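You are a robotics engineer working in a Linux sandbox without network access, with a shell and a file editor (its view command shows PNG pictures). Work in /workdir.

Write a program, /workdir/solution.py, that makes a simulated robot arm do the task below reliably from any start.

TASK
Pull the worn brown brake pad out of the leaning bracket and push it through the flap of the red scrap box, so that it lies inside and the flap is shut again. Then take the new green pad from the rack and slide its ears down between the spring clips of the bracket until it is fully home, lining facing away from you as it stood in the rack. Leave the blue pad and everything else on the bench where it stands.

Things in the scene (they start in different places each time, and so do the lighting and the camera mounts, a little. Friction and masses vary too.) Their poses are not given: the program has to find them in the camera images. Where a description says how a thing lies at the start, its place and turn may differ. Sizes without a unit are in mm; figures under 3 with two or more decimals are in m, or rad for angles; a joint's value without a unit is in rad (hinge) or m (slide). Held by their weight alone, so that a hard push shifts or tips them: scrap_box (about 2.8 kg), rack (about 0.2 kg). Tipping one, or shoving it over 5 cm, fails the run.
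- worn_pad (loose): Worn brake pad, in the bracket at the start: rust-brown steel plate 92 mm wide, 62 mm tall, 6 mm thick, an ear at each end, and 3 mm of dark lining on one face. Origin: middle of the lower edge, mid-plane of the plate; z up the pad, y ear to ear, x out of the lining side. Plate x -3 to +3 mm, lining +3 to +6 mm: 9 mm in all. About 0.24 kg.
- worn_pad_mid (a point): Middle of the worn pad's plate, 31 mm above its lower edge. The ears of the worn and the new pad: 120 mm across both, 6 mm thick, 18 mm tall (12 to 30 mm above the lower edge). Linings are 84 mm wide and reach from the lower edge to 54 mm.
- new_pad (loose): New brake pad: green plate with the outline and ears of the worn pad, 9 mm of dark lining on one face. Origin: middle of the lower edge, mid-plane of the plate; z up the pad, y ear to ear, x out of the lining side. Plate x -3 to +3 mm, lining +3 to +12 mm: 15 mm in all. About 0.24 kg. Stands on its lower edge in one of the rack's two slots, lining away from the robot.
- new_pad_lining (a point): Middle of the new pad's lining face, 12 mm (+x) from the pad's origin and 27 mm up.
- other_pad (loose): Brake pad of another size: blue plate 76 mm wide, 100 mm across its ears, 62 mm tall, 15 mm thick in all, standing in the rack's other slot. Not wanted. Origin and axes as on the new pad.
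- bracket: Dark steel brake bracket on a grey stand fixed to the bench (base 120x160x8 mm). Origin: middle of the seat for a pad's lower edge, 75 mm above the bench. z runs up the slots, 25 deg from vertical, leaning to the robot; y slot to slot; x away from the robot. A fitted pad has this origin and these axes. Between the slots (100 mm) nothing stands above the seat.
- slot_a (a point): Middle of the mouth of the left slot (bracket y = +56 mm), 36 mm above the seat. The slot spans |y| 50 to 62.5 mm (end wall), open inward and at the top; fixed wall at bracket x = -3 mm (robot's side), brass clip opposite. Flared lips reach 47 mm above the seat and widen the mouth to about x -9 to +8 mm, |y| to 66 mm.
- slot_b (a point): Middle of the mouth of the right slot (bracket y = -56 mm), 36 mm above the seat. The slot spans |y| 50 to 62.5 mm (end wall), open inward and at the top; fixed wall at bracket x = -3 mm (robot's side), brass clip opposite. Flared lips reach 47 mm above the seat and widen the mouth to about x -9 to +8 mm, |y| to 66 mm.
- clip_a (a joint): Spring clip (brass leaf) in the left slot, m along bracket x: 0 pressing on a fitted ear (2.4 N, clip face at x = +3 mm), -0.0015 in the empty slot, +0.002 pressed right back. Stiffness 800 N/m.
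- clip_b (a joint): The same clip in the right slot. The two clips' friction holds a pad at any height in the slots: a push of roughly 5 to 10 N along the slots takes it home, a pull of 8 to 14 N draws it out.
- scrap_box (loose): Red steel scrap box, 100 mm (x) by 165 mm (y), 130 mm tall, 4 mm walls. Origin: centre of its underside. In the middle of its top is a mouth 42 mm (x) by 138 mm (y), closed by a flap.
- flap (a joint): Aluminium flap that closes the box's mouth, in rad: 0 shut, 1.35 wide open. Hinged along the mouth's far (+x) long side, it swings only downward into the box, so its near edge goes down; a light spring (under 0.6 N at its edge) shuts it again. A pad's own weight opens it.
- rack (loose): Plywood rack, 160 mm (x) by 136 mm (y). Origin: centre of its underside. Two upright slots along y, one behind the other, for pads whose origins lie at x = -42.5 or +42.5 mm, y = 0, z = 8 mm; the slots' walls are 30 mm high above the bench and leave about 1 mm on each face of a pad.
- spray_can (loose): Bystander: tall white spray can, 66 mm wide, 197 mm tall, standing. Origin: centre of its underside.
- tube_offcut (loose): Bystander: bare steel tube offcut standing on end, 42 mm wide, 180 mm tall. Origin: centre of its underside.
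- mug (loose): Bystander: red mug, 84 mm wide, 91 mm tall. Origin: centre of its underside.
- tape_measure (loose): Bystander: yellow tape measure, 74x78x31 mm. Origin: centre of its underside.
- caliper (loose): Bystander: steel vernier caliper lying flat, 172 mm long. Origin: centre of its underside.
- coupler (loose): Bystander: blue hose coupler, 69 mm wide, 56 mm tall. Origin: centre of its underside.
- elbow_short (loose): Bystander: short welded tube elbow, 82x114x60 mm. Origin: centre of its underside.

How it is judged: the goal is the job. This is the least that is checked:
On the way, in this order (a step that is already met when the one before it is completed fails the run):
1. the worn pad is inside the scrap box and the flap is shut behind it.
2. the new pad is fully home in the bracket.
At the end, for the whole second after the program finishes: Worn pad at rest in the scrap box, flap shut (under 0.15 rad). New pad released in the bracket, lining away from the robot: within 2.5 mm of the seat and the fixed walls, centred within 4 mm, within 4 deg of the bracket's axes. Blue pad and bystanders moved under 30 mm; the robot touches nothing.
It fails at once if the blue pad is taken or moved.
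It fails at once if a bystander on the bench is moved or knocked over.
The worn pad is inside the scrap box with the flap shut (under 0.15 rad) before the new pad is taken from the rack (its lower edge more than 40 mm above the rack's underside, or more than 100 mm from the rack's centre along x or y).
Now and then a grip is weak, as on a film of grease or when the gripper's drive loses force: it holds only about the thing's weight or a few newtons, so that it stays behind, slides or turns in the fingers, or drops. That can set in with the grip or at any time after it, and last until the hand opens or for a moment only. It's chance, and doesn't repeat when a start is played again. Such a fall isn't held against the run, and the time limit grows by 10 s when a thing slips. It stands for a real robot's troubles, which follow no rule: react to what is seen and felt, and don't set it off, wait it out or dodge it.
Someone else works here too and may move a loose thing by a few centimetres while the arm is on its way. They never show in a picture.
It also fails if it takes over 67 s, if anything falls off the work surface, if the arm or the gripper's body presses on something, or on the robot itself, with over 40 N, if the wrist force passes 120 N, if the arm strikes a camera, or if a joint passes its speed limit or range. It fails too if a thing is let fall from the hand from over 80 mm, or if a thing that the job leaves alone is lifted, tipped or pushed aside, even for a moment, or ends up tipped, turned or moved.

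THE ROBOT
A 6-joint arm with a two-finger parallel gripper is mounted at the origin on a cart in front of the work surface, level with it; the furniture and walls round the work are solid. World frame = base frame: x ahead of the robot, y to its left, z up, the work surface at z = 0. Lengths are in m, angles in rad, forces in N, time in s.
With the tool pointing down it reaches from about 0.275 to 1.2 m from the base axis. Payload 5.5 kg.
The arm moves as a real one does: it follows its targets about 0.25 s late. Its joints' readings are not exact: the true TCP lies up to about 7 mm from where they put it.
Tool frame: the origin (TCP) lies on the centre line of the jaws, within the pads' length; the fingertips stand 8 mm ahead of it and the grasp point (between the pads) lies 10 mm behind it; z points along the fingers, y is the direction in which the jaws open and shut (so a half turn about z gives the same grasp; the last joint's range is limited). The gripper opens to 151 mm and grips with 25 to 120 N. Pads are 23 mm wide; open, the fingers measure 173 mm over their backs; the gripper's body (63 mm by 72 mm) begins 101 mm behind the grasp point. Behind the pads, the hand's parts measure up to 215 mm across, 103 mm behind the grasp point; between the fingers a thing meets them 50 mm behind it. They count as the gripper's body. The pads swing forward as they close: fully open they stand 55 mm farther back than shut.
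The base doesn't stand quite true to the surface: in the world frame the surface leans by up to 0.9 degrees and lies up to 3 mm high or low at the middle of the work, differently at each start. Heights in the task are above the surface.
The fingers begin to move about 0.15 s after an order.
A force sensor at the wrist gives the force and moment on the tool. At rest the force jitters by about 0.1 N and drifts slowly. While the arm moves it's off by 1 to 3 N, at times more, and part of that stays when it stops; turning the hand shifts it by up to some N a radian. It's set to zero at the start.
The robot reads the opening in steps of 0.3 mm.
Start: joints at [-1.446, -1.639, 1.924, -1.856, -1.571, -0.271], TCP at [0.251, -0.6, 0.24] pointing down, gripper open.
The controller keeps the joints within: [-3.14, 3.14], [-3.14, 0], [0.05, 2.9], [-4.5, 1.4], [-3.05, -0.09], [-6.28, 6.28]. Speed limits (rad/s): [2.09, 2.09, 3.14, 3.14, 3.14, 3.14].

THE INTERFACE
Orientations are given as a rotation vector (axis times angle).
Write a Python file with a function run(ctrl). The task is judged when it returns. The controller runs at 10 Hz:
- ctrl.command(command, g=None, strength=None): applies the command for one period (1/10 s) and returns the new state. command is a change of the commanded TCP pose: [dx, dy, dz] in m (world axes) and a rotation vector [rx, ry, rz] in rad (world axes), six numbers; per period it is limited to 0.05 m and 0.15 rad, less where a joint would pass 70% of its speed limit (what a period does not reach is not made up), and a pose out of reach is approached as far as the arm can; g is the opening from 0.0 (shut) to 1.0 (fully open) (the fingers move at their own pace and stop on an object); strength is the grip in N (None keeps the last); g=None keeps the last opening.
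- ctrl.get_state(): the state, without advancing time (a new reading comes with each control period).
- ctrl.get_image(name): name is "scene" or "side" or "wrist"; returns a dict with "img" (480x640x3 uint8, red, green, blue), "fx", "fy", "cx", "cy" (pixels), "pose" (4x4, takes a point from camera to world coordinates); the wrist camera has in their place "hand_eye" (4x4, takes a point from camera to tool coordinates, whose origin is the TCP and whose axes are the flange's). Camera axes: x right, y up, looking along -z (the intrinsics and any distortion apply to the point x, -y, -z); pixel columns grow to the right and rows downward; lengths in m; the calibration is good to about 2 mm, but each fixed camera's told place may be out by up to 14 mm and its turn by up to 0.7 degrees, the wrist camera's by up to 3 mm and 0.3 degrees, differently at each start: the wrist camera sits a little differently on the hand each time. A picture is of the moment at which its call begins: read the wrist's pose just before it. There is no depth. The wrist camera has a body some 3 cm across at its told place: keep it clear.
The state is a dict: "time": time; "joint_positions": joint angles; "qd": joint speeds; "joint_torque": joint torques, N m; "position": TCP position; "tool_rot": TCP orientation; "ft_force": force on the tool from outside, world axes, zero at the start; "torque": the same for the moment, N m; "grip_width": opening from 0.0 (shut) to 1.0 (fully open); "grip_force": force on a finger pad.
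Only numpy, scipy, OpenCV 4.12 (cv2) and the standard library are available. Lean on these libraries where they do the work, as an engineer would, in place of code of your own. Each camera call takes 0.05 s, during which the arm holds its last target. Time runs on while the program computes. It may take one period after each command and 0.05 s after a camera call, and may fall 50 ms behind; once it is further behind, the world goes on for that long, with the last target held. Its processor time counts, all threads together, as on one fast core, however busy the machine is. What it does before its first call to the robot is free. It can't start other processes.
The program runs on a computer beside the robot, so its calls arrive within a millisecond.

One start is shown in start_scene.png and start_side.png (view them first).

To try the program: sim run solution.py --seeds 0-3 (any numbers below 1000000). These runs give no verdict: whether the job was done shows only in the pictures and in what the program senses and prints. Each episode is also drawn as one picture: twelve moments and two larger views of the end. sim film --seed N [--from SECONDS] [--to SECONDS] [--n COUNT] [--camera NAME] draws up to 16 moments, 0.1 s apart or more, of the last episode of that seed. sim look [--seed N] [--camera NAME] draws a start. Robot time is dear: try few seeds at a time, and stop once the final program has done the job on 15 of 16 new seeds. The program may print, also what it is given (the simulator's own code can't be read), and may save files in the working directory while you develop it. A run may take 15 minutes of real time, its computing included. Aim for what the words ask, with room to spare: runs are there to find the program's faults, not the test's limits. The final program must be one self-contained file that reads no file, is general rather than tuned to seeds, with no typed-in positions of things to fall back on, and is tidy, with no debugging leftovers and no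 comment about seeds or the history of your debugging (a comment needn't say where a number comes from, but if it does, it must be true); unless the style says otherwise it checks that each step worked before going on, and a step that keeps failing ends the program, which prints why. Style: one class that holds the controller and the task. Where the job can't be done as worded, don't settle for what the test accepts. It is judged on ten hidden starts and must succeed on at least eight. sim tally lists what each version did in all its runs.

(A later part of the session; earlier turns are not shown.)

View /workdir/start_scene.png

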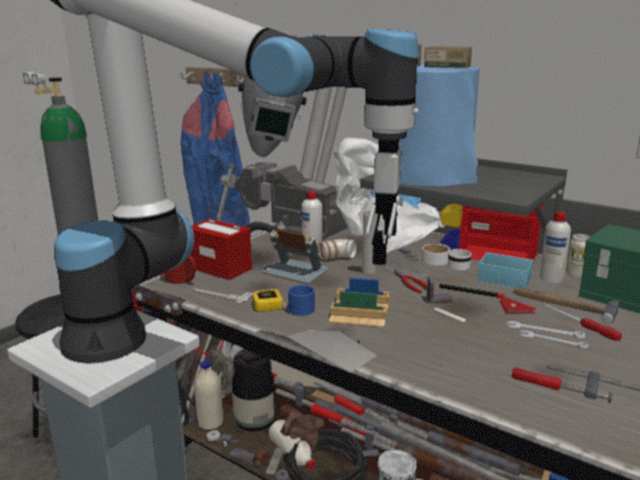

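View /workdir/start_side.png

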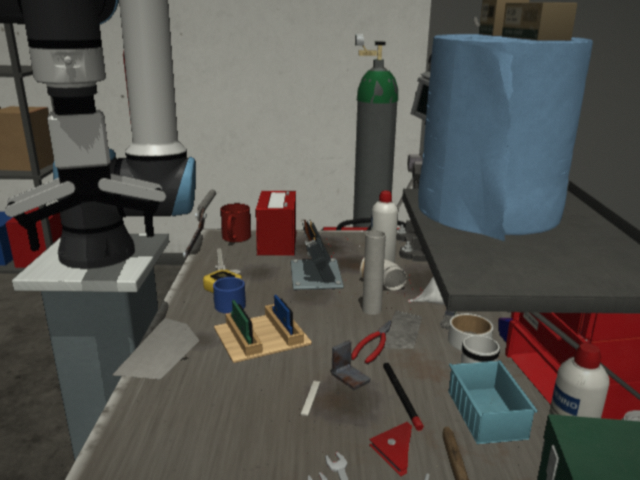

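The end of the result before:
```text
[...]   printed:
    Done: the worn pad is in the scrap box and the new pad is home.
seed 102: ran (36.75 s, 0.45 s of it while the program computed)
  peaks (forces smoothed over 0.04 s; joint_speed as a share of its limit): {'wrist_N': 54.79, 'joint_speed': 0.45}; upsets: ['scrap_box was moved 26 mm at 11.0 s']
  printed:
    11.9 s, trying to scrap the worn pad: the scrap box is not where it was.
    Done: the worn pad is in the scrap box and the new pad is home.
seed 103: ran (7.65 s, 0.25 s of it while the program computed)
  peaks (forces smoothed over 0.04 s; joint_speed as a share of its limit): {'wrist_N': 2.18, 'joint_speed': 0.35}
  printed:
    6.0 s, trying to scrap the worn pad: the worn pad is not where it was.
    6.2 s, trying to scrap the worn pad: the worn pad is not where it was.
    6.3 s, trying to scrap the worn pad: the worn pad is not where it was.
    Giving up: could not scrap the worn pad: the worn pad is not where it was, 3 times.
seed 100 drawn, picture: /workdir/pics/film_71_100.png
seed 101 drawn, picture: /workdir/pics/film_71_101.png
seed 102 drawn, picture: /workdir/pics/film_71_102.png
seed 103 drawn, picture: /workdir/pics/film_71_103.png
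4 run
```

```bash
cd /workdir; sim run dev/d.py --seeds 103; cat dev/sh.py; cat dev/fits2.py
```

View /workdir/pics/film_71_103.png

```text
seed 103: ran (7.61 s, 0.21 s of it while the program computed)
  peaks (forces smoothed over 0.04 s; joint_speed as a share of its limit): {'wrist_N': 2.17, 'joint_speed': 0.35}
  printed:
    3.3 cal [ 2.29 -1.64  0.  ] 0.743
    3.3 survey worn pad [ 460.   -487.85   75.66] ypr [ 12.1  -25.01  -0.04] 0.848
    3.3 survey scrap box [521.01  15.97  -0.54] ypr [ 5.4  -0.49  0.06] 0.992
    3.3 survey new pad [ 526.22 -228.33    6.57] ypr [16.49  0.12 -0.03] 1.0
    6.0 fit brown None 0.7
    6.0 s, trying to scrap the worn pad: the worn pad is not where it was.
    6.1 fit brown None 0.7
    6.1 s, trying to scrap the worn pad: the worn pad is not where it was.
    6.3 fit brown None 0.7
    6.3 s, trying to scrap the worn pad: the worn pad is not where it was.
    Giving up: could not scrap the worn pad: the worn pad is not where it was, 3 times.
    data/r_1799222919.535.pkl
seed 103 drawn, picture: /workdir/pics/film_72_103.png
1 run
import sys,pickle
exec(open('dev/vis.py').read())
L=pickle.load(open(sys.argv[1],'rb')); t0,t1=float(sys.argv[2]),float(sys.argv[3]); crop=len(sys.argv)>4
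ims=[]
for k,t,a in L:
    if k=='shot' and t0<=t<=t1:
        i=a[0].img[...,::-1]
        i=cv2.resize(i[90:330,230:470],None,fx=2,fy=2) if crop else cv2.resize(i,(480,360),interpolation=cv2.INTER_AREA)
        cv2.putText(i,f'{t:.1f}',(5,20),0,.7,(0,255,255),2); ims.append(i)
if len(ims)>16: ims=[ims[i] for i in np.linspace(0,len(ims)-1,16).astype(int)]
while len(ims)%4: ims.append(ims[0]*0)
cv2.imwrite('/tmp/m.png',np.vstack([np.hstack(ims[i:i+4]) for i in range(0,len(ims),4)]))
import sys,pickle
exec(open('dev/src.py').read()); exec(open('dev/dbg.py').read())
ims=[]
for f in sys.argv[2:]:
  L=pickle.load(open(f,'rb'))
  for k,t,a in L:
    if k=='fit' and a[0]!='red' and t>float(sys.argv[1]) and a[1] is not None:
        col,w,sh,shots,M=a
        s=shots[-1]; i=draw(M,w,s,2,120); cv2.putText(i,f'{t:.1f} {sh:.2f}',(5,20),0,.7,(0,255,255),2); ims.append(i)
while len(ims)%4: ims.append(ims[0]*0)
cv2.imwrite('/tmp/m.png',np.vstack([np.hstack(ims[i:i+4]) for i in range(0,len(ims),4)]))
```

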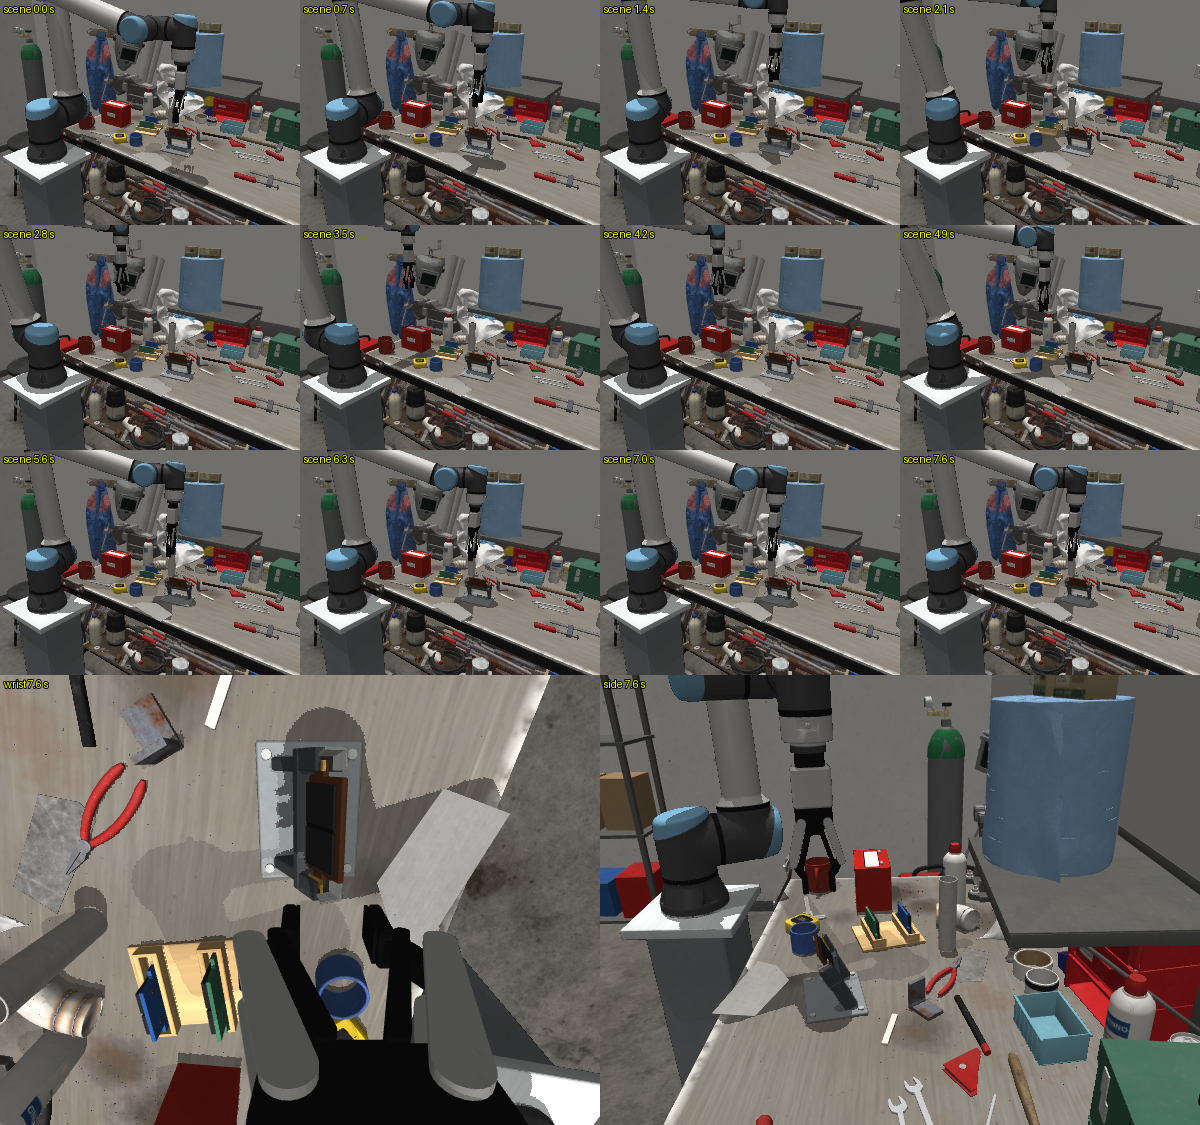

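```bash
cd /workdir; cat dev/dbg.py; cat > /tmp/a.py <<'E'
import sys,pickle
exec(open('dev/src.py').read()); exec(open('dev/dbg.py').read())
LOG=lambda *a:None
L=pickle.load(open('data/r_1799222919.535.pkl','rb'))
g=[a[1] for k,t,a in L if k=='survey'][0]
s=[a[0] for k,t,a in L if k=='shot'][-1]
w,sc=fit(WORN.fitted,g,[s],ON_BENCH); print(sc, difference(g,w))
m=colour_mask(s,'brown')
c=s.img[60:260,280:400]
up=lambda x:cv2.resize(x,None,fx=4,fy=4,interpolation=cv2.INTER_NEAREST)
a=up(np.clip(c[...,::-1]*2.0,0,255).astype(np.uint8)); b=up(np.dstack([m[60:260,280:400]]*3))
idx,n=outline(WORN.fitted,w,s); p=project(s,apply(w,WORN.fitted.points[idx])); off=border_offsets(s,'brown',p,n,3)
d=a.copy()
for q,o in zip(p,off): cv2.circle(d,tuple(((q-(280,60)+.5)*4).astype(int)),2,(0,255,0) if abs(o)<1.8 else (0,0,255),-1)
cv2.imwrite('/tmp/m.png',np.hstack([a,b,d]))
np.set_printoptions(linewidth=250)
for r in (110,150,190): print(s.img[r,325:350].T)
E
python3 /tmp/a.py
```

View /tmp/m.png

```text
def mk(s):
    t=pose(s['state']['position'],s['state']['tool_rot']); free=np.full((480,640),255,np.uint8)
    cv2.fillPoly(free,[np.array([(280,236),(425,236),(500,265),(570,480),(235,480),(240,265)])],0)
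    return SimpleNamespace(img=s['img'],hsv=cv2.cvtColor(s['img'],cv2.COLOR_RGB2HSV),masks={},camera=t@s['hand_eye']@np.diag([1,-1,-1,1.]),focal=np.array([s['fx'],s['fy']]),centre=np.array([s['cx'],s['cy']]),free=free)
def draw(model,where,shot,k=4,half=80):
    im=cv2.resize(shot.img[...,::-1],None,fx=k,fy=k,interpolation=cv2.INTER_NEAREST)
    m=cv2.resize(colour_mask(shot,model.colour),None,fx=k,fy=k)>127
    cv2.drawContours(im,cv2.findContours(m.astype(np.uint8),cv2.RETR_LIST,cv2.CHAIN_APPROX_NONE)[0],-1,(255,0,255),1)
    p,n=outline(model,where,shot); uv=project(shot,apply(where,model.points[p]))
    for u in uv: cv2.circle(im,tuple(((u+.5)*k).astype(int)),2,(0,255,255),-1)
    c=project(shot,apply(where,[model.spans[0].mean(1)]))[0]
    return cv2.getRectSubPix(im,(2*half*k,2*half*k),tuple(np.clip(c*k,0,[639*k,479*k]).astype(float)))
def show(w):
    return f"{w[:3,3]*1e3} ypr {Rotation.from_matrix(w[:3,:3]).as_euler('ZYX',degrees=True)}"
np.set_printoptions(precision=2,suppress=True,linewidth=200)
0.49106426853018675 [ 0. -0. -0. -0.  0.  0.]
[[70 68 68 68 67 70 68 68 62 61 58 58 57 62 57 56 61 58 60 58 57 55 57 59 59]
 [72 71 70 71 69 70 69 66 52 50 46 47 44 49 44 46 48 47 47 48 44 45 46 46 47]
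 [73 73 71 71 69 71 72 65 49 45 43 43 40 46 40 40 44 41 42 43 39 37 41 42 41]]
[[69 71 69 71 59 47 44 42 43 44 42 44 41 42 42 41 43 43 39 43 40 39 40 38 41]
 [70 74 70 72 61 47 46 43 42 44 41 43 40 41 41 42 43 45 41 42 39 40 41 39 41]
 [72 75 73 74 61 47 46 42 41 43 42 43 41 43 43 42 43 44 39 43 40 40 39 38 40]]
[[104 104  79  68  52  46  43  42  46  43  44  43  42  42  44  43  44  42  40  43  40  41  36  41  42]
 [108 108  83  71  53  44  42  43  46  43  44  42  42  43  41  42  43  42  38  40  40  41  37  39  40]
 [110 112  84  72  52  44  40  43  46  42  44  43  41  43  41  43  43  43  40  39  40  40  38  40  41]]
```

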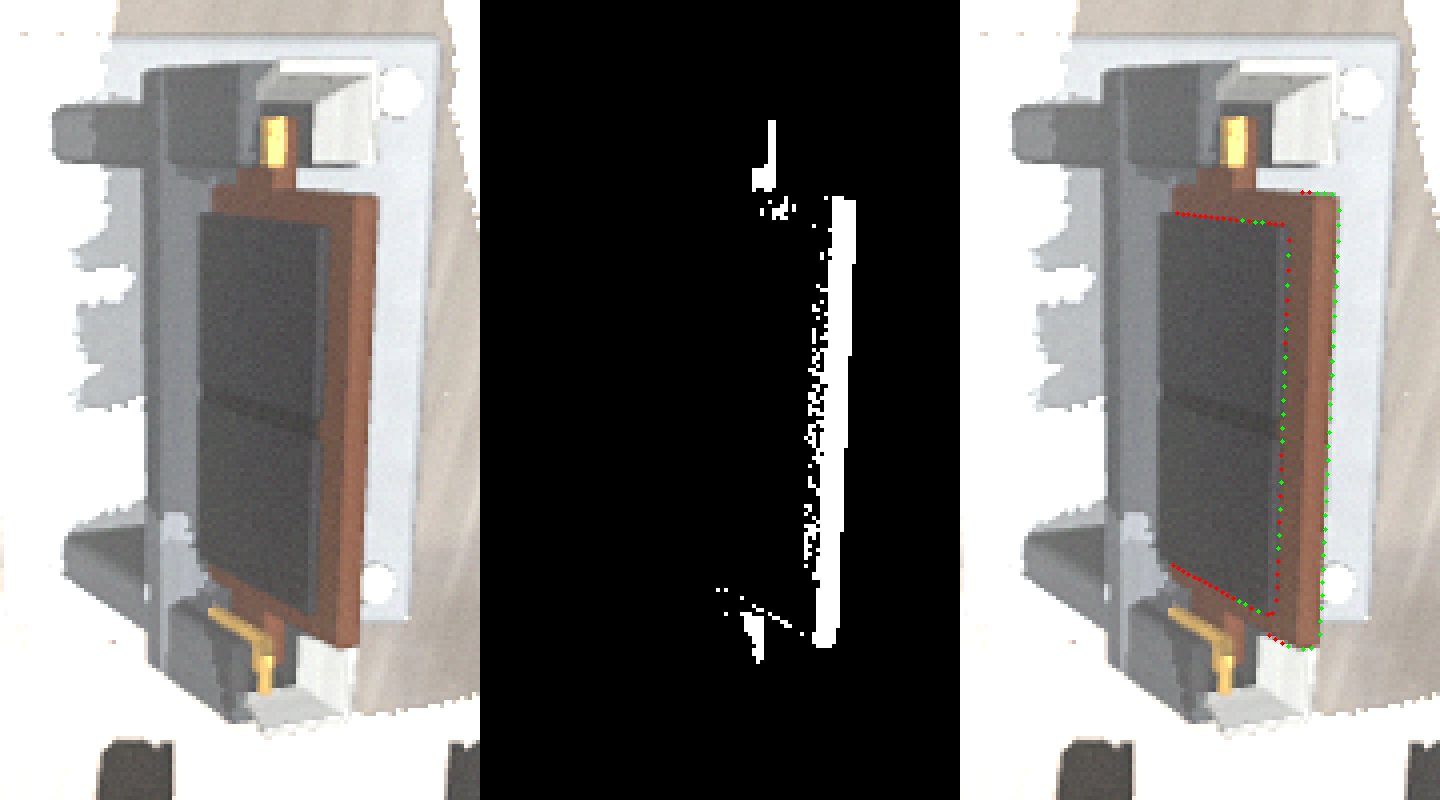

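```bash
cd /workdir; ls data/r_*.pkl | wc -l; du -sh data; cat > dev/coll.py <<'E'
import sys,pickle,glob
exec(open('dev/src.py').read())
LOG=lambda *a:None
seen=set(); out=[]
for f in sorted(glob.glob('data/r_*.pkl'),reverse=True):
    try: L=pickle.load(open(f,'rb'))
    except Exception as e: continue
    sv=[a for k,t,a in L if k=='survey']
    if len(sv)<3 or sv[0][1] is None: continue
    key=tuple(np.round(sv[0][1][:2,3]*50).astype(int))+tuple(np.round(sv[2][1][:2,3]*50).astype(int))
    if key in seen: continue
    fits=[(t,a) for k,t,a in L if k=='fit']
    shots=[a[0] for k,t,a in L if k=='shot' and t<3.6]
    if any(s.img is None or s.free is None for s in shots): continue
    seen.add(key)
    out.append(dict(f=f,sv=sv,shots=shots,fits=[(t,a) for t,a in fits if all(s.img is not None for s in a[3])]))
    print(f,key,len(fits),[round(float(a[2]),2) for a in sv[:3]],[round(float(a[2]),2) for t,a in fits])
pickle.dump(out,open('/tmp/all.pkl','wb'))
E
python3 dev/coll.py
```

```text
50
2.0G	data
data/r_1799222919.535.pkl (np.int64(23), np.int64(-24), np.int64(26), np.int64(-11)) 3 [0.85, 0.99, 1.0] [0.7, 0.7, 0.7]
data/r_1799222606.353.pkl (np.int64(28), np.int64(-1), np.int64(22), np.int64(-15)) 8 [1.0, 1.0, 1.0] [1.0, 0.97, 0.98, 0.99, 1.0, 0.92, 0.93, 0.96]
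data/r_1799222606.351.pkl (np.int64(24), np.int64(-22), np.int64(30), np.int64(-12)) 8 [1.0, 1.0, 1.0] [0.99, 1.0, 0.95, 0.97, 0.99, 0.97, 0.99, 1.0]
data/r_1799222606.348.pkl (np.int64(31), np.int64(-1), np.int64(27), np.int64(-21)) 8 [1.0, 1.0, 1.0] [1.0, 1.0, 0.91, 0.97, 1.0, 0.97, 0.99, 0.99]
data/r_1799222323.557.pkl (np.int64(24), np.int64(-22), np.int64(24), np.int64(-8)) 12 [1.0, 1.0, 1.0] [1.0, 0.96, 1.0, 0.97, 1.0, 0.97, 0.96, 0.98, 1.0, 1.0, 1.0, 1.0]
data/r_1799222323.100.pkl (np.int64(24), np.int64(-11), np.int64(28), np.int64(3)) 10 [1.0, 1.0, 1.0] [1.0, 1.0, 0.99, 1.0, 0.94, 0.97, 1.0, 1.0, 0.81, 0.94]
data/r_1799222160.192.pkl (np.int64(29), np.int64(4), np.int64(29), np.int64(-13)) 8 [1.0, 1.0, 1.0] [1.0, 0.97, 1.0, 1.0, 1.0, 0.94, 0.98, 1.0]
data/r_1799221885.487.pkl (np.int64(28), np.int64(5), np.int64(31), np.int64(-7)) 5 [1.0, 1.0, 1.0] [1.0, 0.97, 0.96, 0.94, 0.94]
data/r_1799221885.274.pkl (np.int64(27), np.int64(4), np.int64(26), np.int64(-11)) 13 [1.0, 1.0, 0.99] [1.0, 1.0, 0.98, 0.9, 0.95, 0.97, 1.0, 1.0, 0.96, 0.98, 1.0, 1.0, 0.94]
data/r_1799221655.337.pkl (np.int64(25), np.int64(1), np.int64(26), np.int64(-12)) 6 [1.0, 1.0, 1.0] [1.0, 0.97, 0.95, 0.96, 0.93, 0.5]
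data/r_1799221391.062.pkl (np.int64(33), np.int64(-3), np.int64(23), np.int64(-12)) 14 [0.79, 1.0, 1.0] [1.0, 1.0, 0.96, 0.98, 1.0, 0.94, 0.97, 0.97, 0.9, 0.86, 0.59, 1.0, 1.0, 1.0]
data/r_1799221197.836.pkl (np.int64(22), np.int64(-14), np.int64(28), np.int64(0)) 5 [1.0, 1.0, 1.0] [0.99, 0.97, 0.93, 0.98, 0.95]
data/r_1799220380.345.pkl (np.int64(25), np.int64(-4), np.int64(31), np.int64(5)) 14 [1.0, 0.99, 1.0] [1.0, 0.89, 0.94, 0.97, 1.0, 0.97, 0.99, 0.94, 0.96, 0.98, 1.0, 1.0, 1.0, 0.99]
data/r_1799220062.265.pkl (np.int64(28), np.int64(-18), np.int64(34), np.int64(3)) 7 [1.0, 1.0, 1.0] [0.99, 0.96, 0.87, 1.0, 1.0, 0.97, 0.97]
data/r_1799220062.261.pkl (np.int64(24), np.int64(-17), np.int64(34), np.int64(6)) 5 [1.0, 1.0, 1.0] [0.99, 0.96, 0.98, 0.93, 0.96]
data/r_1799219335.940.pkl (np.int64(24), np.int64(-18), np.int64(34), np.int64(4)) 8 [1.0, 1.0, 1.0] [0.97, 0.87, 0.91, 0.97, 1.0, 1.0, 0.97, 1.0]
data/r_1799219232.656.pkl (np.int64(24), np.int64(-19), np.int64(28), np.int64(4)) 10 [0.98, 1.0, 1.0] [0.98, 0.86, 0.94, 0.97, 0.96, 0.98, 1.0, 0.97, 0.99, 1.0]
Traceback (most recent call last):
  File "/workdir/dev/coll.py", line 17, in <module>
    print(f,key,len(fits),[round(float(a[2]),2) for a in sv[:3]],[round(float(a[2]),2) for t,a in fits])
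                                 ~~~~~^^^^^^
TypeError: float() argument must be a string or a real number, not 'list'
```

```bash
cd /workdir; sed -i "s/^    seen.add(key)/    if any(isinstance(a[2],list) for a in sv): continue\n    seen.add(key)/; s/^    print(f,key.*/    print(f)/" dev/coll.py; python3 dev/coll.py | wc -l; cat > dev/stat.py <<'E'
import sys,pickle
exec(open('dev/src.py').read())
LOG=lambda *a:None
import matplotlib; matplotlib.use('Agg'); import matplotlib.pyplot as plt
D=pickle.load(open('/tmp/all.pkl','rb'))
fig,ax=plt.subplots(3,3,figsize=(18,15))
for ci,(col,M,si) in enumerate((('brown',WORN.fitted,0),('green',NEW.racked,2),('red',BOX,1))):
  I=[];O=[]
  for d in D:
    items=[(M,d['sv'][si][1],d['shots'])] if 0 else []
    for t,a in d['fits']:
        if a[0]!=col or t>36: continue
        w=a[1]
        if w is None:
            if t>7: continue
            w,_=fit(M,d['sv'][0][1],a[3],ON_BENCH)
        elif a[2]<.8: continue
        items.append((a[4],w,a[3]))
    for m,w,shots in items:
        for s in shots:
            idx,n=outline(m,w,s)
            if len(idx)<10: continue
            p=project(s,apply(w,m.points[idx]))
            im=cv2.GaussianBlur(s.img.astype(np.float32),(3,3),.5)
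            pr=profiles(im,p,n,np.array([-2.5,3.]))
            I.append(pr[:,0]);O.append(pr[:,1])
  I=np.vstack(I);O=np.vstack(O); np.savez(f'/tmp/{col}.npz',I=I,O=O)
  for P,c in ((O,'k'),(I,'r')):
    r,g,b=P.T
    if col=='green':
        ax[ci,0].plot(g,2*g-r-b,c+',',alpha=.5); ax[ci,1].plot(g-r,g-b,c+',',alpha=.5); ax[ci,2].plot(g,g-r,c+',',alpha=.5)
    else:
        ax[ci,0].plot(r,r-g,c+',',alpha=.5); ax[ci,1].plot(r-g,g-b,c+',',alpha=.5); ax[ci,2].plot((r-g)/(r+1),np.clip((g-b)/(r-b+1e-3),-.5,1.2),c+',',alpha=.5)
x=np.arange(255); ax[0,0].plot(x,.2*x+2); ax[1,0].plot(x,.22*x+2); ax[2,0].plot(x,.38*x+3)
for a in ax.flat: a.grid()
plt.tight_layout(); plt.savefig('/tmp/m.png',dpi=90)
E
python3 dev/stat.py
```

View /tmp/m.png

```text
17
Traceback (most recent call last):
  File "/workdir/dev/stat.py", line 4, in <module>
    import matplotlib; matplotlib.use('Agg'); import matplotlib.pyplot as plt
    ^^^^^^^^^^^^^^^^^
ModuleNotFoundError: No module named 'matplotlib'
```

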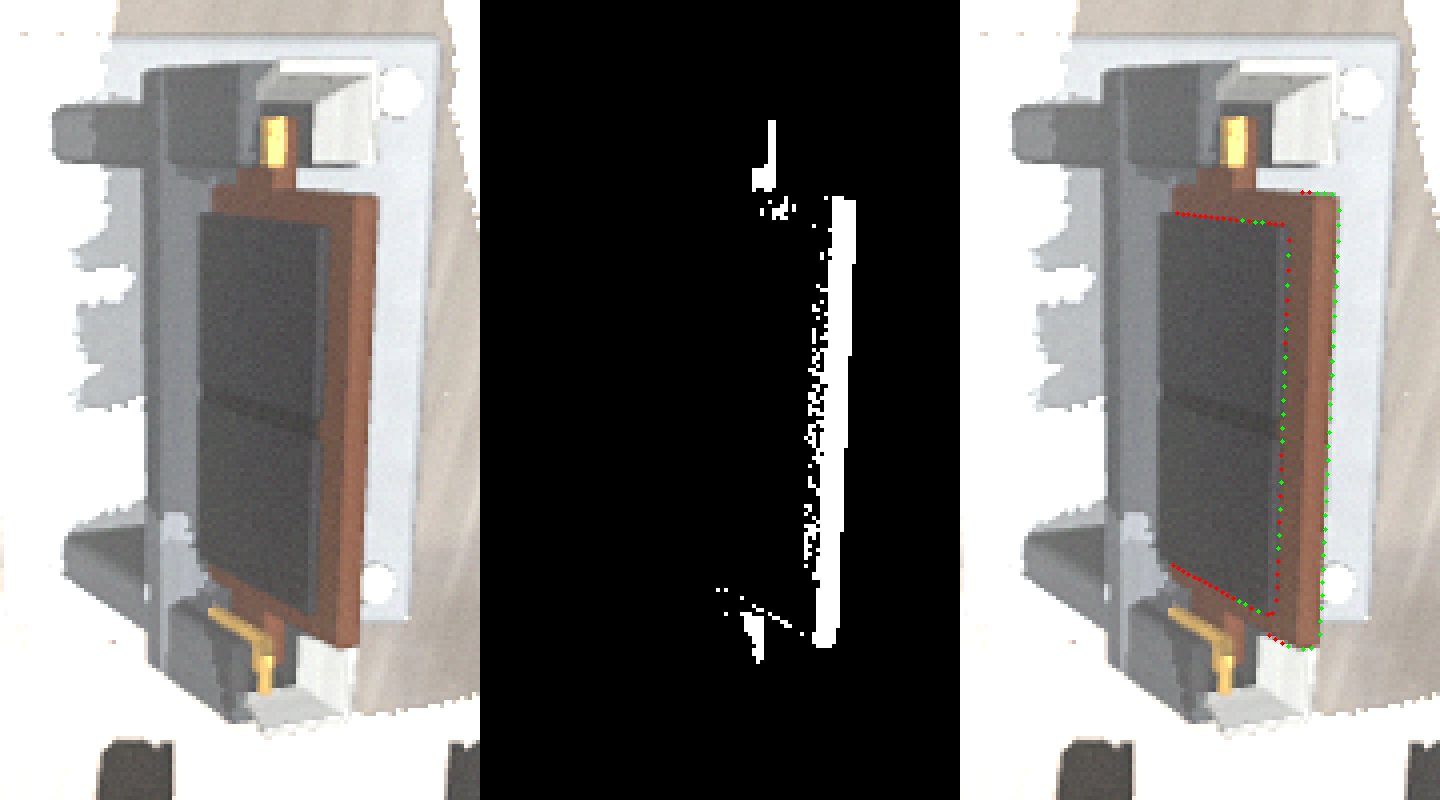

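```bash
cd /workdir; python3 - <<'E'
s=open('dev/stat.py').read()
s=s.replace("import matplotlib; matplotlib.use('Agg'); import matplotlib.pyplot as plt\n","").replace("fig,ax=plt.subplots(3,3,figsize=(18,15))\n","")
s=s[:s.index("  for P,c in")]
s+='''
for d in D:
    im=np.stack([s.img for s in d['shots']]); print(d['f'][-12:],'p0.5',np.percentile(im.reshape(-1,3),.5,axis=0),'p2',np.percentile(im.reshape(-1,3),2,axis=0),'body',np.median(im[:,440:470,340:420].reshape(-1,3),axis=0),'med',np.median(im.reshape(-1,3),axis=0))
'''
open('dev/stat.py','w').write(s)
E
python3 dev/stat.py; cat > /tmp/p.py <<'E'
import numpy as np,cv2
def plot(sets,xr,yr,title,line=None):
    im=np.full((500,600,3),255,np.uint8)
    f=lambda x,y:(np.clip((x-xr[0])/(xr[1]-xr[0])*599,0,599).astype(int),np.clip(499-(y-yr[0])/(yr[1]-yr[0])*499,0,499).astype(int))
    for x in np.linspace(*xr,6): a,_=f(np.array(x),np.array(0)); im[:,a]=220; cv2.putText(im,f'{x:.3g}',(int(a),495),0,.4,(0,0,0))
    for y in np.linspace(*yr,6): _,b=f(np.array(0),np.array(y)); im[b]=220; cv2.putText(im,f'{y:.3g}',(0,int(b)+10),0,.4,(0,0,0))
    for (x,y),c in sets: a,b=f(x,y); im[b,a]=c
    if line: x=np.linspace(*xr,600); a,b=f(x,line(x)); im[b,a]=(255,0,0)
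    cv2.putText(im,title,(200,15),0,.5,(0,0,0)); return im
rows=[]
for col in ('brown','green','red'):
    z=np.load(f'/tmp/{col}.npz'); S=[(z['O'].T,(0,0,0)),(z['I'].T,(0,0,255))]
    P=lambda fn,*a:plot([(fn(*p),c) for p,c in S],*a)
    if col=='green': rows.append(np.hstack([P(lambda r,g,b:(g,2*g-r-b),(0,250),(-30,120),'g, 2g-r-b',lambda x:.22*x+2),P(lambda r,g,b:(g-r,g-b),(-40,85),(-20,80),'g-r,g-b'),P(lambda r,g,b:(g,g-r),(0,250),(-30,70),'g,g-r')]))
    else: rows.append(np.hstack([P(lambda r,g,b:(r,r-g),(0,250),(-10,90) if col=='brown' else (-10,190),'r,r-g',(lambda x:.2*x+2) if col=='brown' else (lambda x:.38*x+3)),P(lambda r,g,b:(r-g,g-b),(-10,90),(-10,40),'r-g,g-b'),P(lambda r,g,b:((r-g)/(r+1),(g-b)/(r-b+1e-3)),(-.1,.9),(-.25,1),'sat,hue')]))
cv2.imwrite('/tmp/m.png',np.vstack(rows))
E
python3 /tmp/p.py
```

View /tmp/m.png

```text
2919.535.pkl p0.5 [6. 6. 7.] p2 [10. 10. 11.] body [11. 11. 13.] med [115. 108. 105.]
2606.353.pkl p0.5 [10. 11. 12.] p2 [14. 14. 15.] body [16. 17. 18.] med [131. 118. 107.]
2606.351.pkl p0.5 [4. 4. 5.] p2 [7. 7. 8.] body [11. 11. 12.] med [107.  99.  96.]
2606.348.pkl p0.5 [2. 2. 3.] p2 [6. 5. 7.] body [ 9.  9. 10.] med [110. 102.  99.]
2323.557.pkl p0.5 [7. 7. 9.] p2 [11. 10. 13.] body [14. 14. 16.] med [126. 117. 113.]
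2323.100.pkl p0.5 [ 9.  9. 11.] p2 [13. 13. 14.] body [16. 16. 17.] med [134. 124. 118.]
2160.192.pkl p0.5 [19. 19. 20.] p2 [24. 23. 24.] body [26. 26. 28.] med [112. 103.  96.]
1885.487.pkl p0.5 [ 9.  9. 10.] p2 [12. 13. 13.] body [15. 15. 16.] med [116. 107.  99.]
1885.274.pkl p0.5 [ 9.  8. 10.] p2 [13. 12. 14.] body [16. 15. 17.] med [127. 116. 111.]
1655.337.pkl p0.5 [8. 7. 9.] p2 [12. 11. 12.] body [15. 14. 16.] med [128. 118. 105.]
1391.062.pkl p0.5 [12. 12. 12.] p2 [19. 18. 17.] body [16. 15. 15.] med [113. 105. 101.]
1197.836.pkl p0.5 [6. 6. 7.] p2 [ 9.  9. 11.] body [12. 12. 13.] med [119. 112. 109.]
0380.345.pkl p0.5 [17. 15. 17.] p2 [23. 21. 22.] body [21. 20. 21.] med [117. 108. 102.]
0062.265.pkl p0.5 [13. 11. 13.] p2 [17. 15. 17.] body [17. 16. 17.] med [127. 120. 115.]
0062.261.pkl p0.5 [8. 7. 9.] p2 [12. 11. 13.] body [14. 13. 15.] med [121. 109.  99.]
9335.940.pkl p0.5 [14. 13. 14.] p2 [21. 19. 20.] body [18. 17. 18.] med [114. 106. 102.]
9232.656.pkl p0.5 [10.  9. 10.] p2 [15. 14. 15.] body [15. 14. 14.] med [112. 105. 101.]
```

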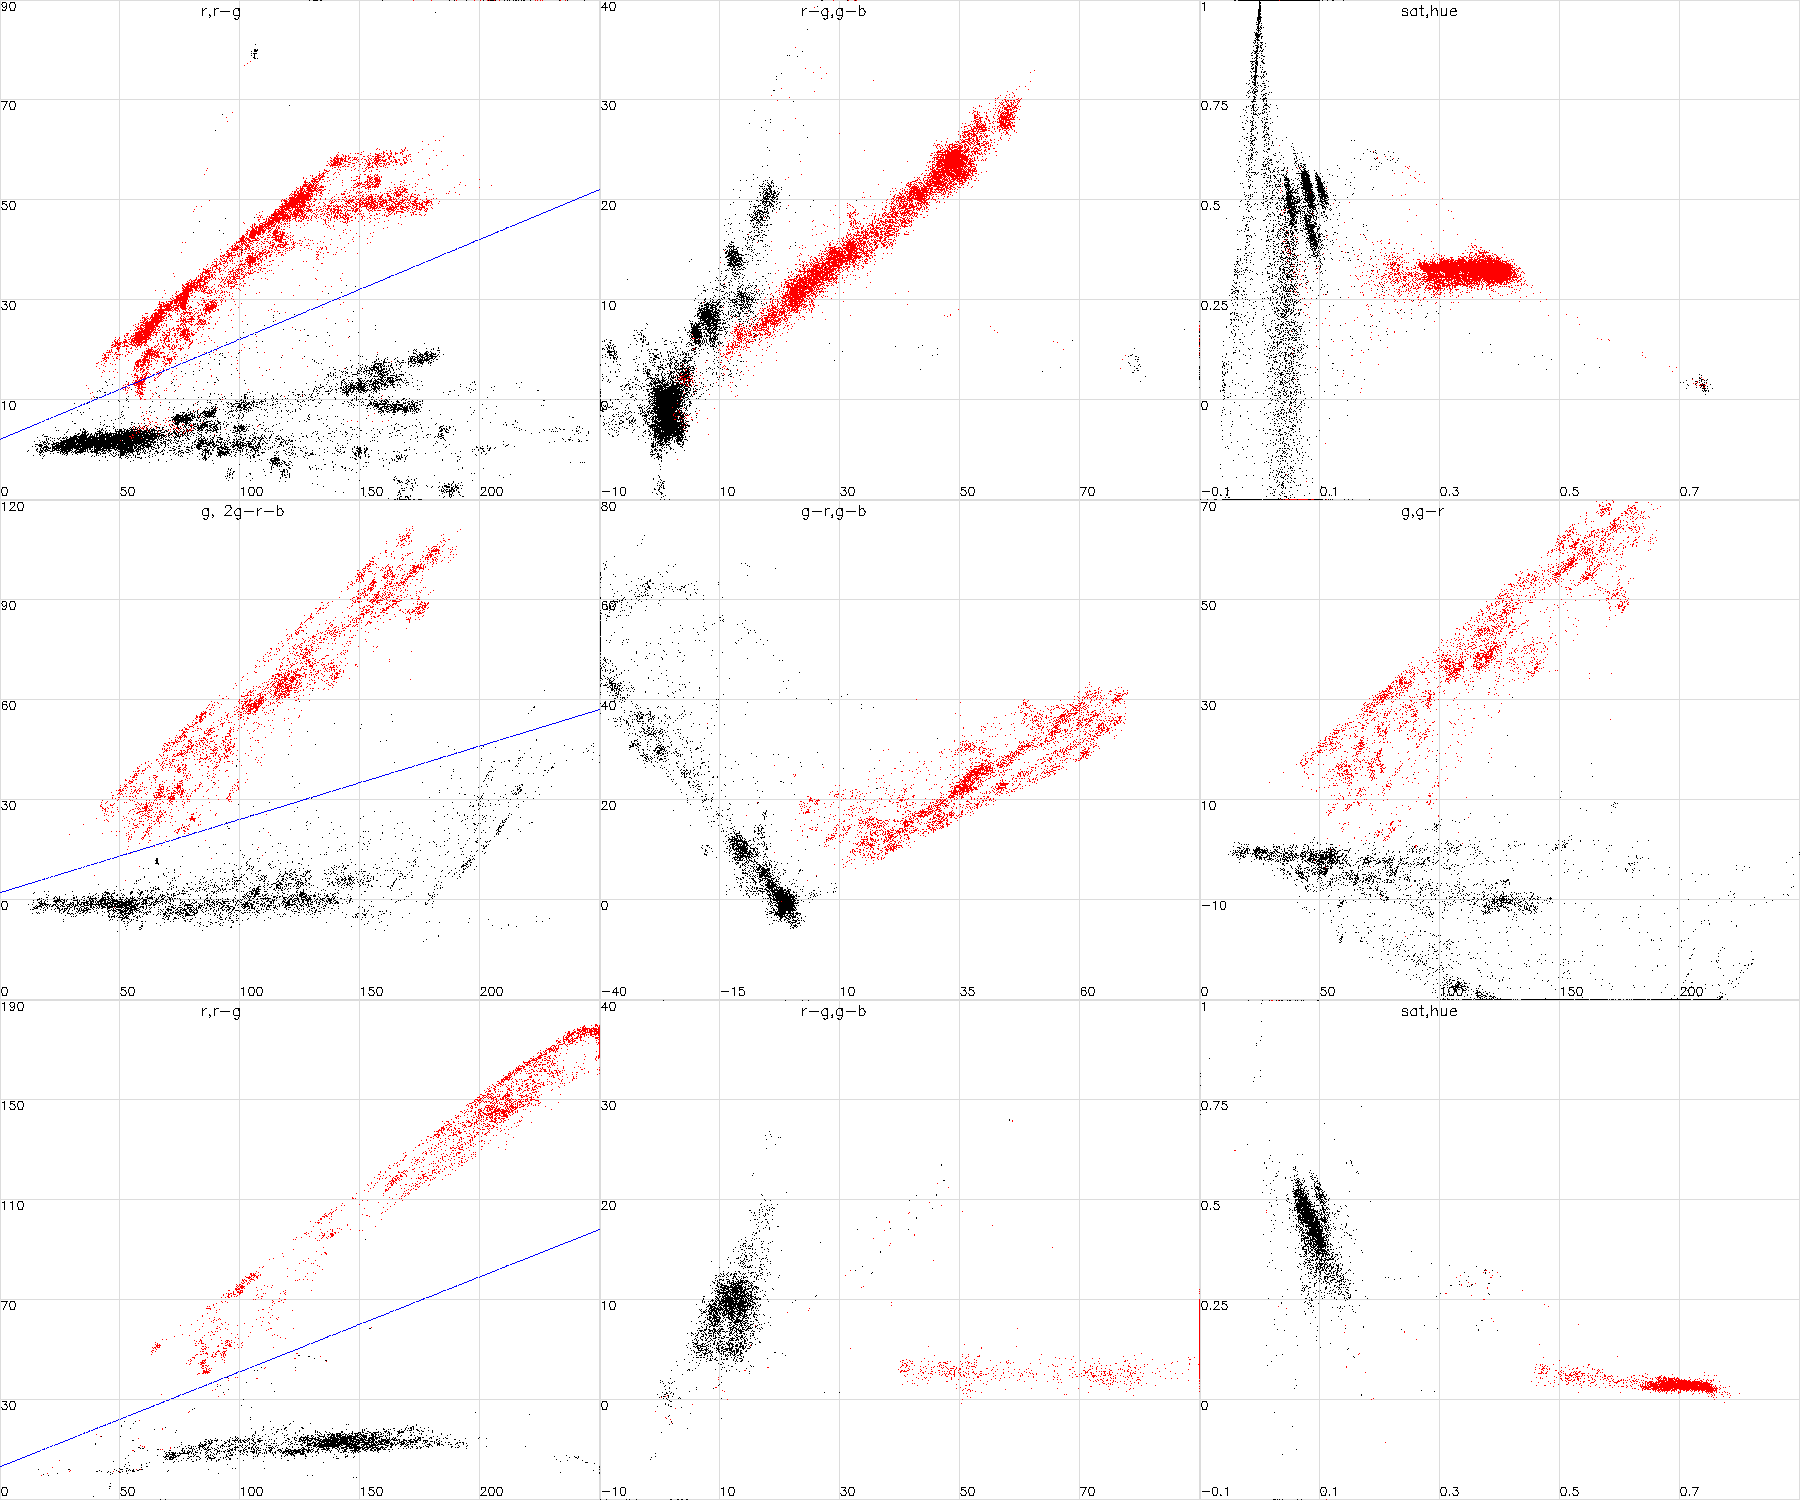

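```bash
cd /workdir; cat > dev/ev.py <<'E'
import sys,pickle
exec(open('dev/src.py').read())
LOG=lambda *a:None
D=pickle.load(open('/tmp/all.pkl','rb'))
old=colour_mask
def mk(kb,ob,kg,og,kr):
  def cm(shot,colour):
    if colour not in shot.masks:
        r, g, b = cv2.split(cv2.GaussianBlur(shot.img.astype(np.float32), (3, 3), 0.5))
        if colour == "green":
            mask = (g > r - 3) & (g > b + 3) & (2 * g - r - b > np.maximum(kg * g +og,8)) & (r < 220)
        elif colour == "brown":
            mask = (r - g > np.maximum(kb * r +ob,7)) & (g - b > 0.14 * (r - b)) & (g - b < 0.45 * (r - b))
        elif colour == "red":
            mask = (r - g > kr * r + 3) & (np.abs(g - b) < 0.14 * (r - b))
        shot.masks[colour] = mask.astype(np.uint8) * 255
    return shot.masks[colour]
  return cm
def deg(s,v):
    im=s.img.astype(np.float32); im=im*(1-v/150)+v
    return SimpleNamespace(**{**vars(s),'img':np.clip(im,0,255).astype(np.uint8),'masks':{}})
rng=np.random.default_rng(0)
for name,cm in (('old',old),('A',mk(.2,-3,.2,-1,.3)),('B',mk(.17,-2,.16,0,.26)),('C',mk(.15,-1,.13,1,.22))):
  colour_mask=cm
  for v in (0,12):
    R={c:[] for c in ('brown','green','red')}; SV=[]
    for d in D:
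        sh=[deg(s,v) for s in d['shots']]
        row=[]
        for (nm,w0,sc0),(M,G) in zip(d['sv'],((WORN.fitted,bracket_guesses),(BOX,box_guesses),(NEW.racked,rack_guesses))):
            w,sc=search(M,G,sh,ON_BENCH); row+= [sc, norm(difference(w0,w)[:3])*1e3 if w is not None else 999]
        SV.append(row)
        for t,a in d['fits']:
            if t>36: continue
            w=a[1]
            if w is None:
                if t>6.05: continue
                w=d['sv'][0][1]
            elif a[2]<.8: continue
            g=stepped(w,np.r_[rng.normal(0,.0015,3),0,0,0])
            w2,sc=fit(a[4],g,[deg(s,v) for s in a[3]],ON_BENCH)
            R[a[0]].append((sc,norm(difference(w,w2)[:3])*1e3))
    SV=np.array(SV)
    print(name,v,'survey min',SV[:,::2].min(0).round(2),'maxdev',SV[:,1::2].max(0).round(1),*[f"| {c} low {np.sort(np.array(x)[:,0])[:3].round(2)} mean {np.mean(x,0).round(2)} dev {np.array(x)[:,1].max():.1f}" for c,x in R.items()])
E
python3 dev/ev.py
```

```text
old 0 survey min [0.79 0.99 0.99] maxdev [0.1 0.  0.8] | brown low [0.53 0.86 0.87] mean [0.95 0.53] dev 4.0 | green low [0.82 0.84 0.93] mean [0.97 0.56] dev 4.9 | red low [0.91 0.91 0.94] mean [0.98 0.17] dev 0.4
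old 12 survey min [0.58 0.58 0.95] maxdev [7.4 1.7 4.1] | brown low [0.33 0.69 0.69] mean [0.93 0.52] dev 3.8 | green low [0.8  0.85 0.86] mean [0.95 0.57] dev 4.9 | red low [0.91 0.91 0.94] mean [0.97 0.17] dev 0.5
A 0 survey min [0.85 1.   1.  ] maxdev [5.5 0.4 2.1] | brown low [0.88 0.9  0.9 ] mean [0.97 0.57] dev 4.1 | green low [0.84 0.85 0.91] mean [0.97 0.6 ] dev 4.8 | red low [0.91 0.91 0.94] mean [0.98 0.18] dev 0.5
A 12 survey min [0.87 1.   1.  ] maxdev [4.9 0.3 1.8] | brown low [0.87 0.88 0.88] mean [0.97 0.56] dev 4.2 | green low [0.84 0.85 0.91] mean [0.97 0.6 ] dev 4.9 | red low [0.91 0.91 0.94] mean [0.98 0.17] dev 0.4
B 0 survey min [0.84 1.   1.  ] maxdev [4.8 0.6 2.1] | brown low [0.88 0.9  0.91] mean [0.97 0.57] dev 4.1 | green low [0.85 0.88 0.93] mean [0.98 0.61] dev 4.8 | red low [0.91 0.91 0.94] mean [0.98 0.18] dev 0.5
B 12 survey min [0.98 1.   1.  ] maxdev [6.1 0.4 2.1] | brown low [0.88 0.9  0.9 ] mean [0.97 0.56] dev 4.1 | green low [0.85 0.85 0.91] mean [0.97 0.61] dev 5.0 | red low [0.91 0.91 0.94] mean [0.98 0.18] dev 0.5
C 0 survey min [0.84 1.   1.  ] maxdev [4.8 0.6 3.8] | brown low [0.89 0.9  0.91] mean [0.97 0.56] dev 4.1 | green low [0.85 0.85 0.91] mean [0.97 0.61] dev 4.9 | red low [0.91 0.91 0.94] mean [0.98 0.21] dev 0.5
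C 12 survey min [0.91 1.   1.  ] maxdev [5.4 0.6 2.1] | brown low [0.88 0.9  0.9 ] mean [0.97 0.56] dev 4.1 | green low [0.87 0.87 0.93] mean [0.98 0.62] dev 4.9 | red low [0.91 0.91 0.94] mean [0.98 0.19] dev 0.5
```

```bash
cd /workdir; python3 - <<'E'
s=open('dev/ev.py').read()
s=s[:s.index("rng=")]+'''
H=[];S=[]
for d in D:
    L=pickle.load(open(d['f'],'rb')); last=None; n=0
    for k,t,a in L:
        if k=='shot': last=a[0]
        if k=='hold' and last.img is not None:
            H.append((last,'brown' if n==0 else 'green',d['f'][-12:],t)); n+=1
            if n==2: break
    S.append(d['shots'][3])
out=[]
LOG=lambda k,*a: out.append(a[0]) if k=='hold' else None
for s,c,f,t in H:
    pad=WORN if c=='brown' else NEW; row=[]
    for cm in (old,mk(.22,-4,.2,-1,.3),mk(.2,-3,.18,-1,.3),mk(.17,-2,.16,0,.26)):
        colour_mask=cm; out.clear(); pose_in_hand(deg(s,0),pad,inv(pad.pinch)); row.append(out[0].round(1) if out else None)
    print(f,round(t,1),c,*row)
colour_mask=mk(.22,-4,.18,-1,.28)
ims=[]
for s in S[:12]:
    s=deg(s,0); im=s.img[...,::-1].copy()
    for c,col in (('brown',(255,0,255)),('green',(0,255,0)),('red',(255,255,0))): im[colour_mask(s,c)>0]=col
    ims.append(cv2.resize(im,(480,360),interpolation=cv2.INTER_AREA))
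cv2.imwrite('/tmp/m.png',np.vstack([np.hstack(ims[i:i+4]) for i in range(0,12,4)]))
'''
open('dev/ev2.py','w').write(s)
E
python3 dev/ev2.py
```

View /tmp/m.png

```text
2606.353.pkl 11.1 brown [1.3 1.4] [1.3 1.4] [1.3 1.4] [1.3 1.4]
2606.353.pkl 24.9 green [3.  1.4] [3.  0.4] [3.  0.4] [3.  0.4]
2606.351.pkl 12.3 brown [1.1 2.3] [1.1 1.3] [1.1 1.3] [1.1 1.3]
2606.351.pkl 26.1 green [0.9 1.3] [1.9 1.3] [1.9 1.3] [1.9 1.3]
2606.348.pkl 10.5 brown [0.1 3. ] [0.1 3. ] [0.1 3. ] [0.1 3. ]
2606.348.pkl 24.3 green [-0.3  0.9] [-0.3  0.9] [-0.3  0.9] [-0.3  0.9]
2323.557.pkl 23.8 brown [2.  3.6] [2.  3.6] [2.  3.6] [2.  3.6]
2323.557.pkl 37.5 green [ 1.7 -0.5] [ 1.7 -0.5] [ 1.7 -0.5] [ 1.7 -0.5]
2323.100.pkl 17.7 brown [0.5 1.7] [0.5 1.7] [0.5 1.7] [0.5 1.7]
2323.100.pkl 32.0 green [2.2 5.7] [3.2 5.7] [3.2 5.7] [3.2 5.7]
2160.192.pkl 11.2 brown [1.5 0.9] [1.5 0.9] [1.5 0.9] [1.5 0.9]
2160.192.pkl 24.7 green [2.2 1.9] [2.2 1.9] [2.2 1.9] [2.2 1.9]
1885.274.pkl 50.9 brown [-0.5  2.4] [-0.5  2.4] [-0.5  2.4] [0.5 2.4]
1885.274.pkl 64.8 green [2.4 0.5] [2.4 0.5] [2.4 0.5] [2.4 0.5]
1391.062.pkl 10.9 brown [-0.5  0.9] [-0.5  0.9] [-0.5  0.9] [-0.5  0.9]
0380.345.pkl 11.1 brown [ 1.  -0.8] [ 1.  -0.8] [ 1.  -0.8] [ 1.  -0.8]
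0380.345.pkl 62.0 green [0.7 5.2] [1.7 5.2] [1.7 5.2] [1.7 5.2]
0062.265.pkl 29.9 brown None None None None
9335.940.pkl 11.6 brown [1.3 5.3] [1.3 5.3] [1.3 5.3] [1.3 4.3]
9335.940.pkl 26.1 green [1.1 0.3] [1.1 0.3] [1.1 0.3] [1.1 0.3]
9232.656.pkl 11.5 brown [-2.9 -0.5] [-2.9 -0.5] [-2.9 -0.5] [-2.9 -0.5]
9232.656.pkl 14.8 green None None None None
```

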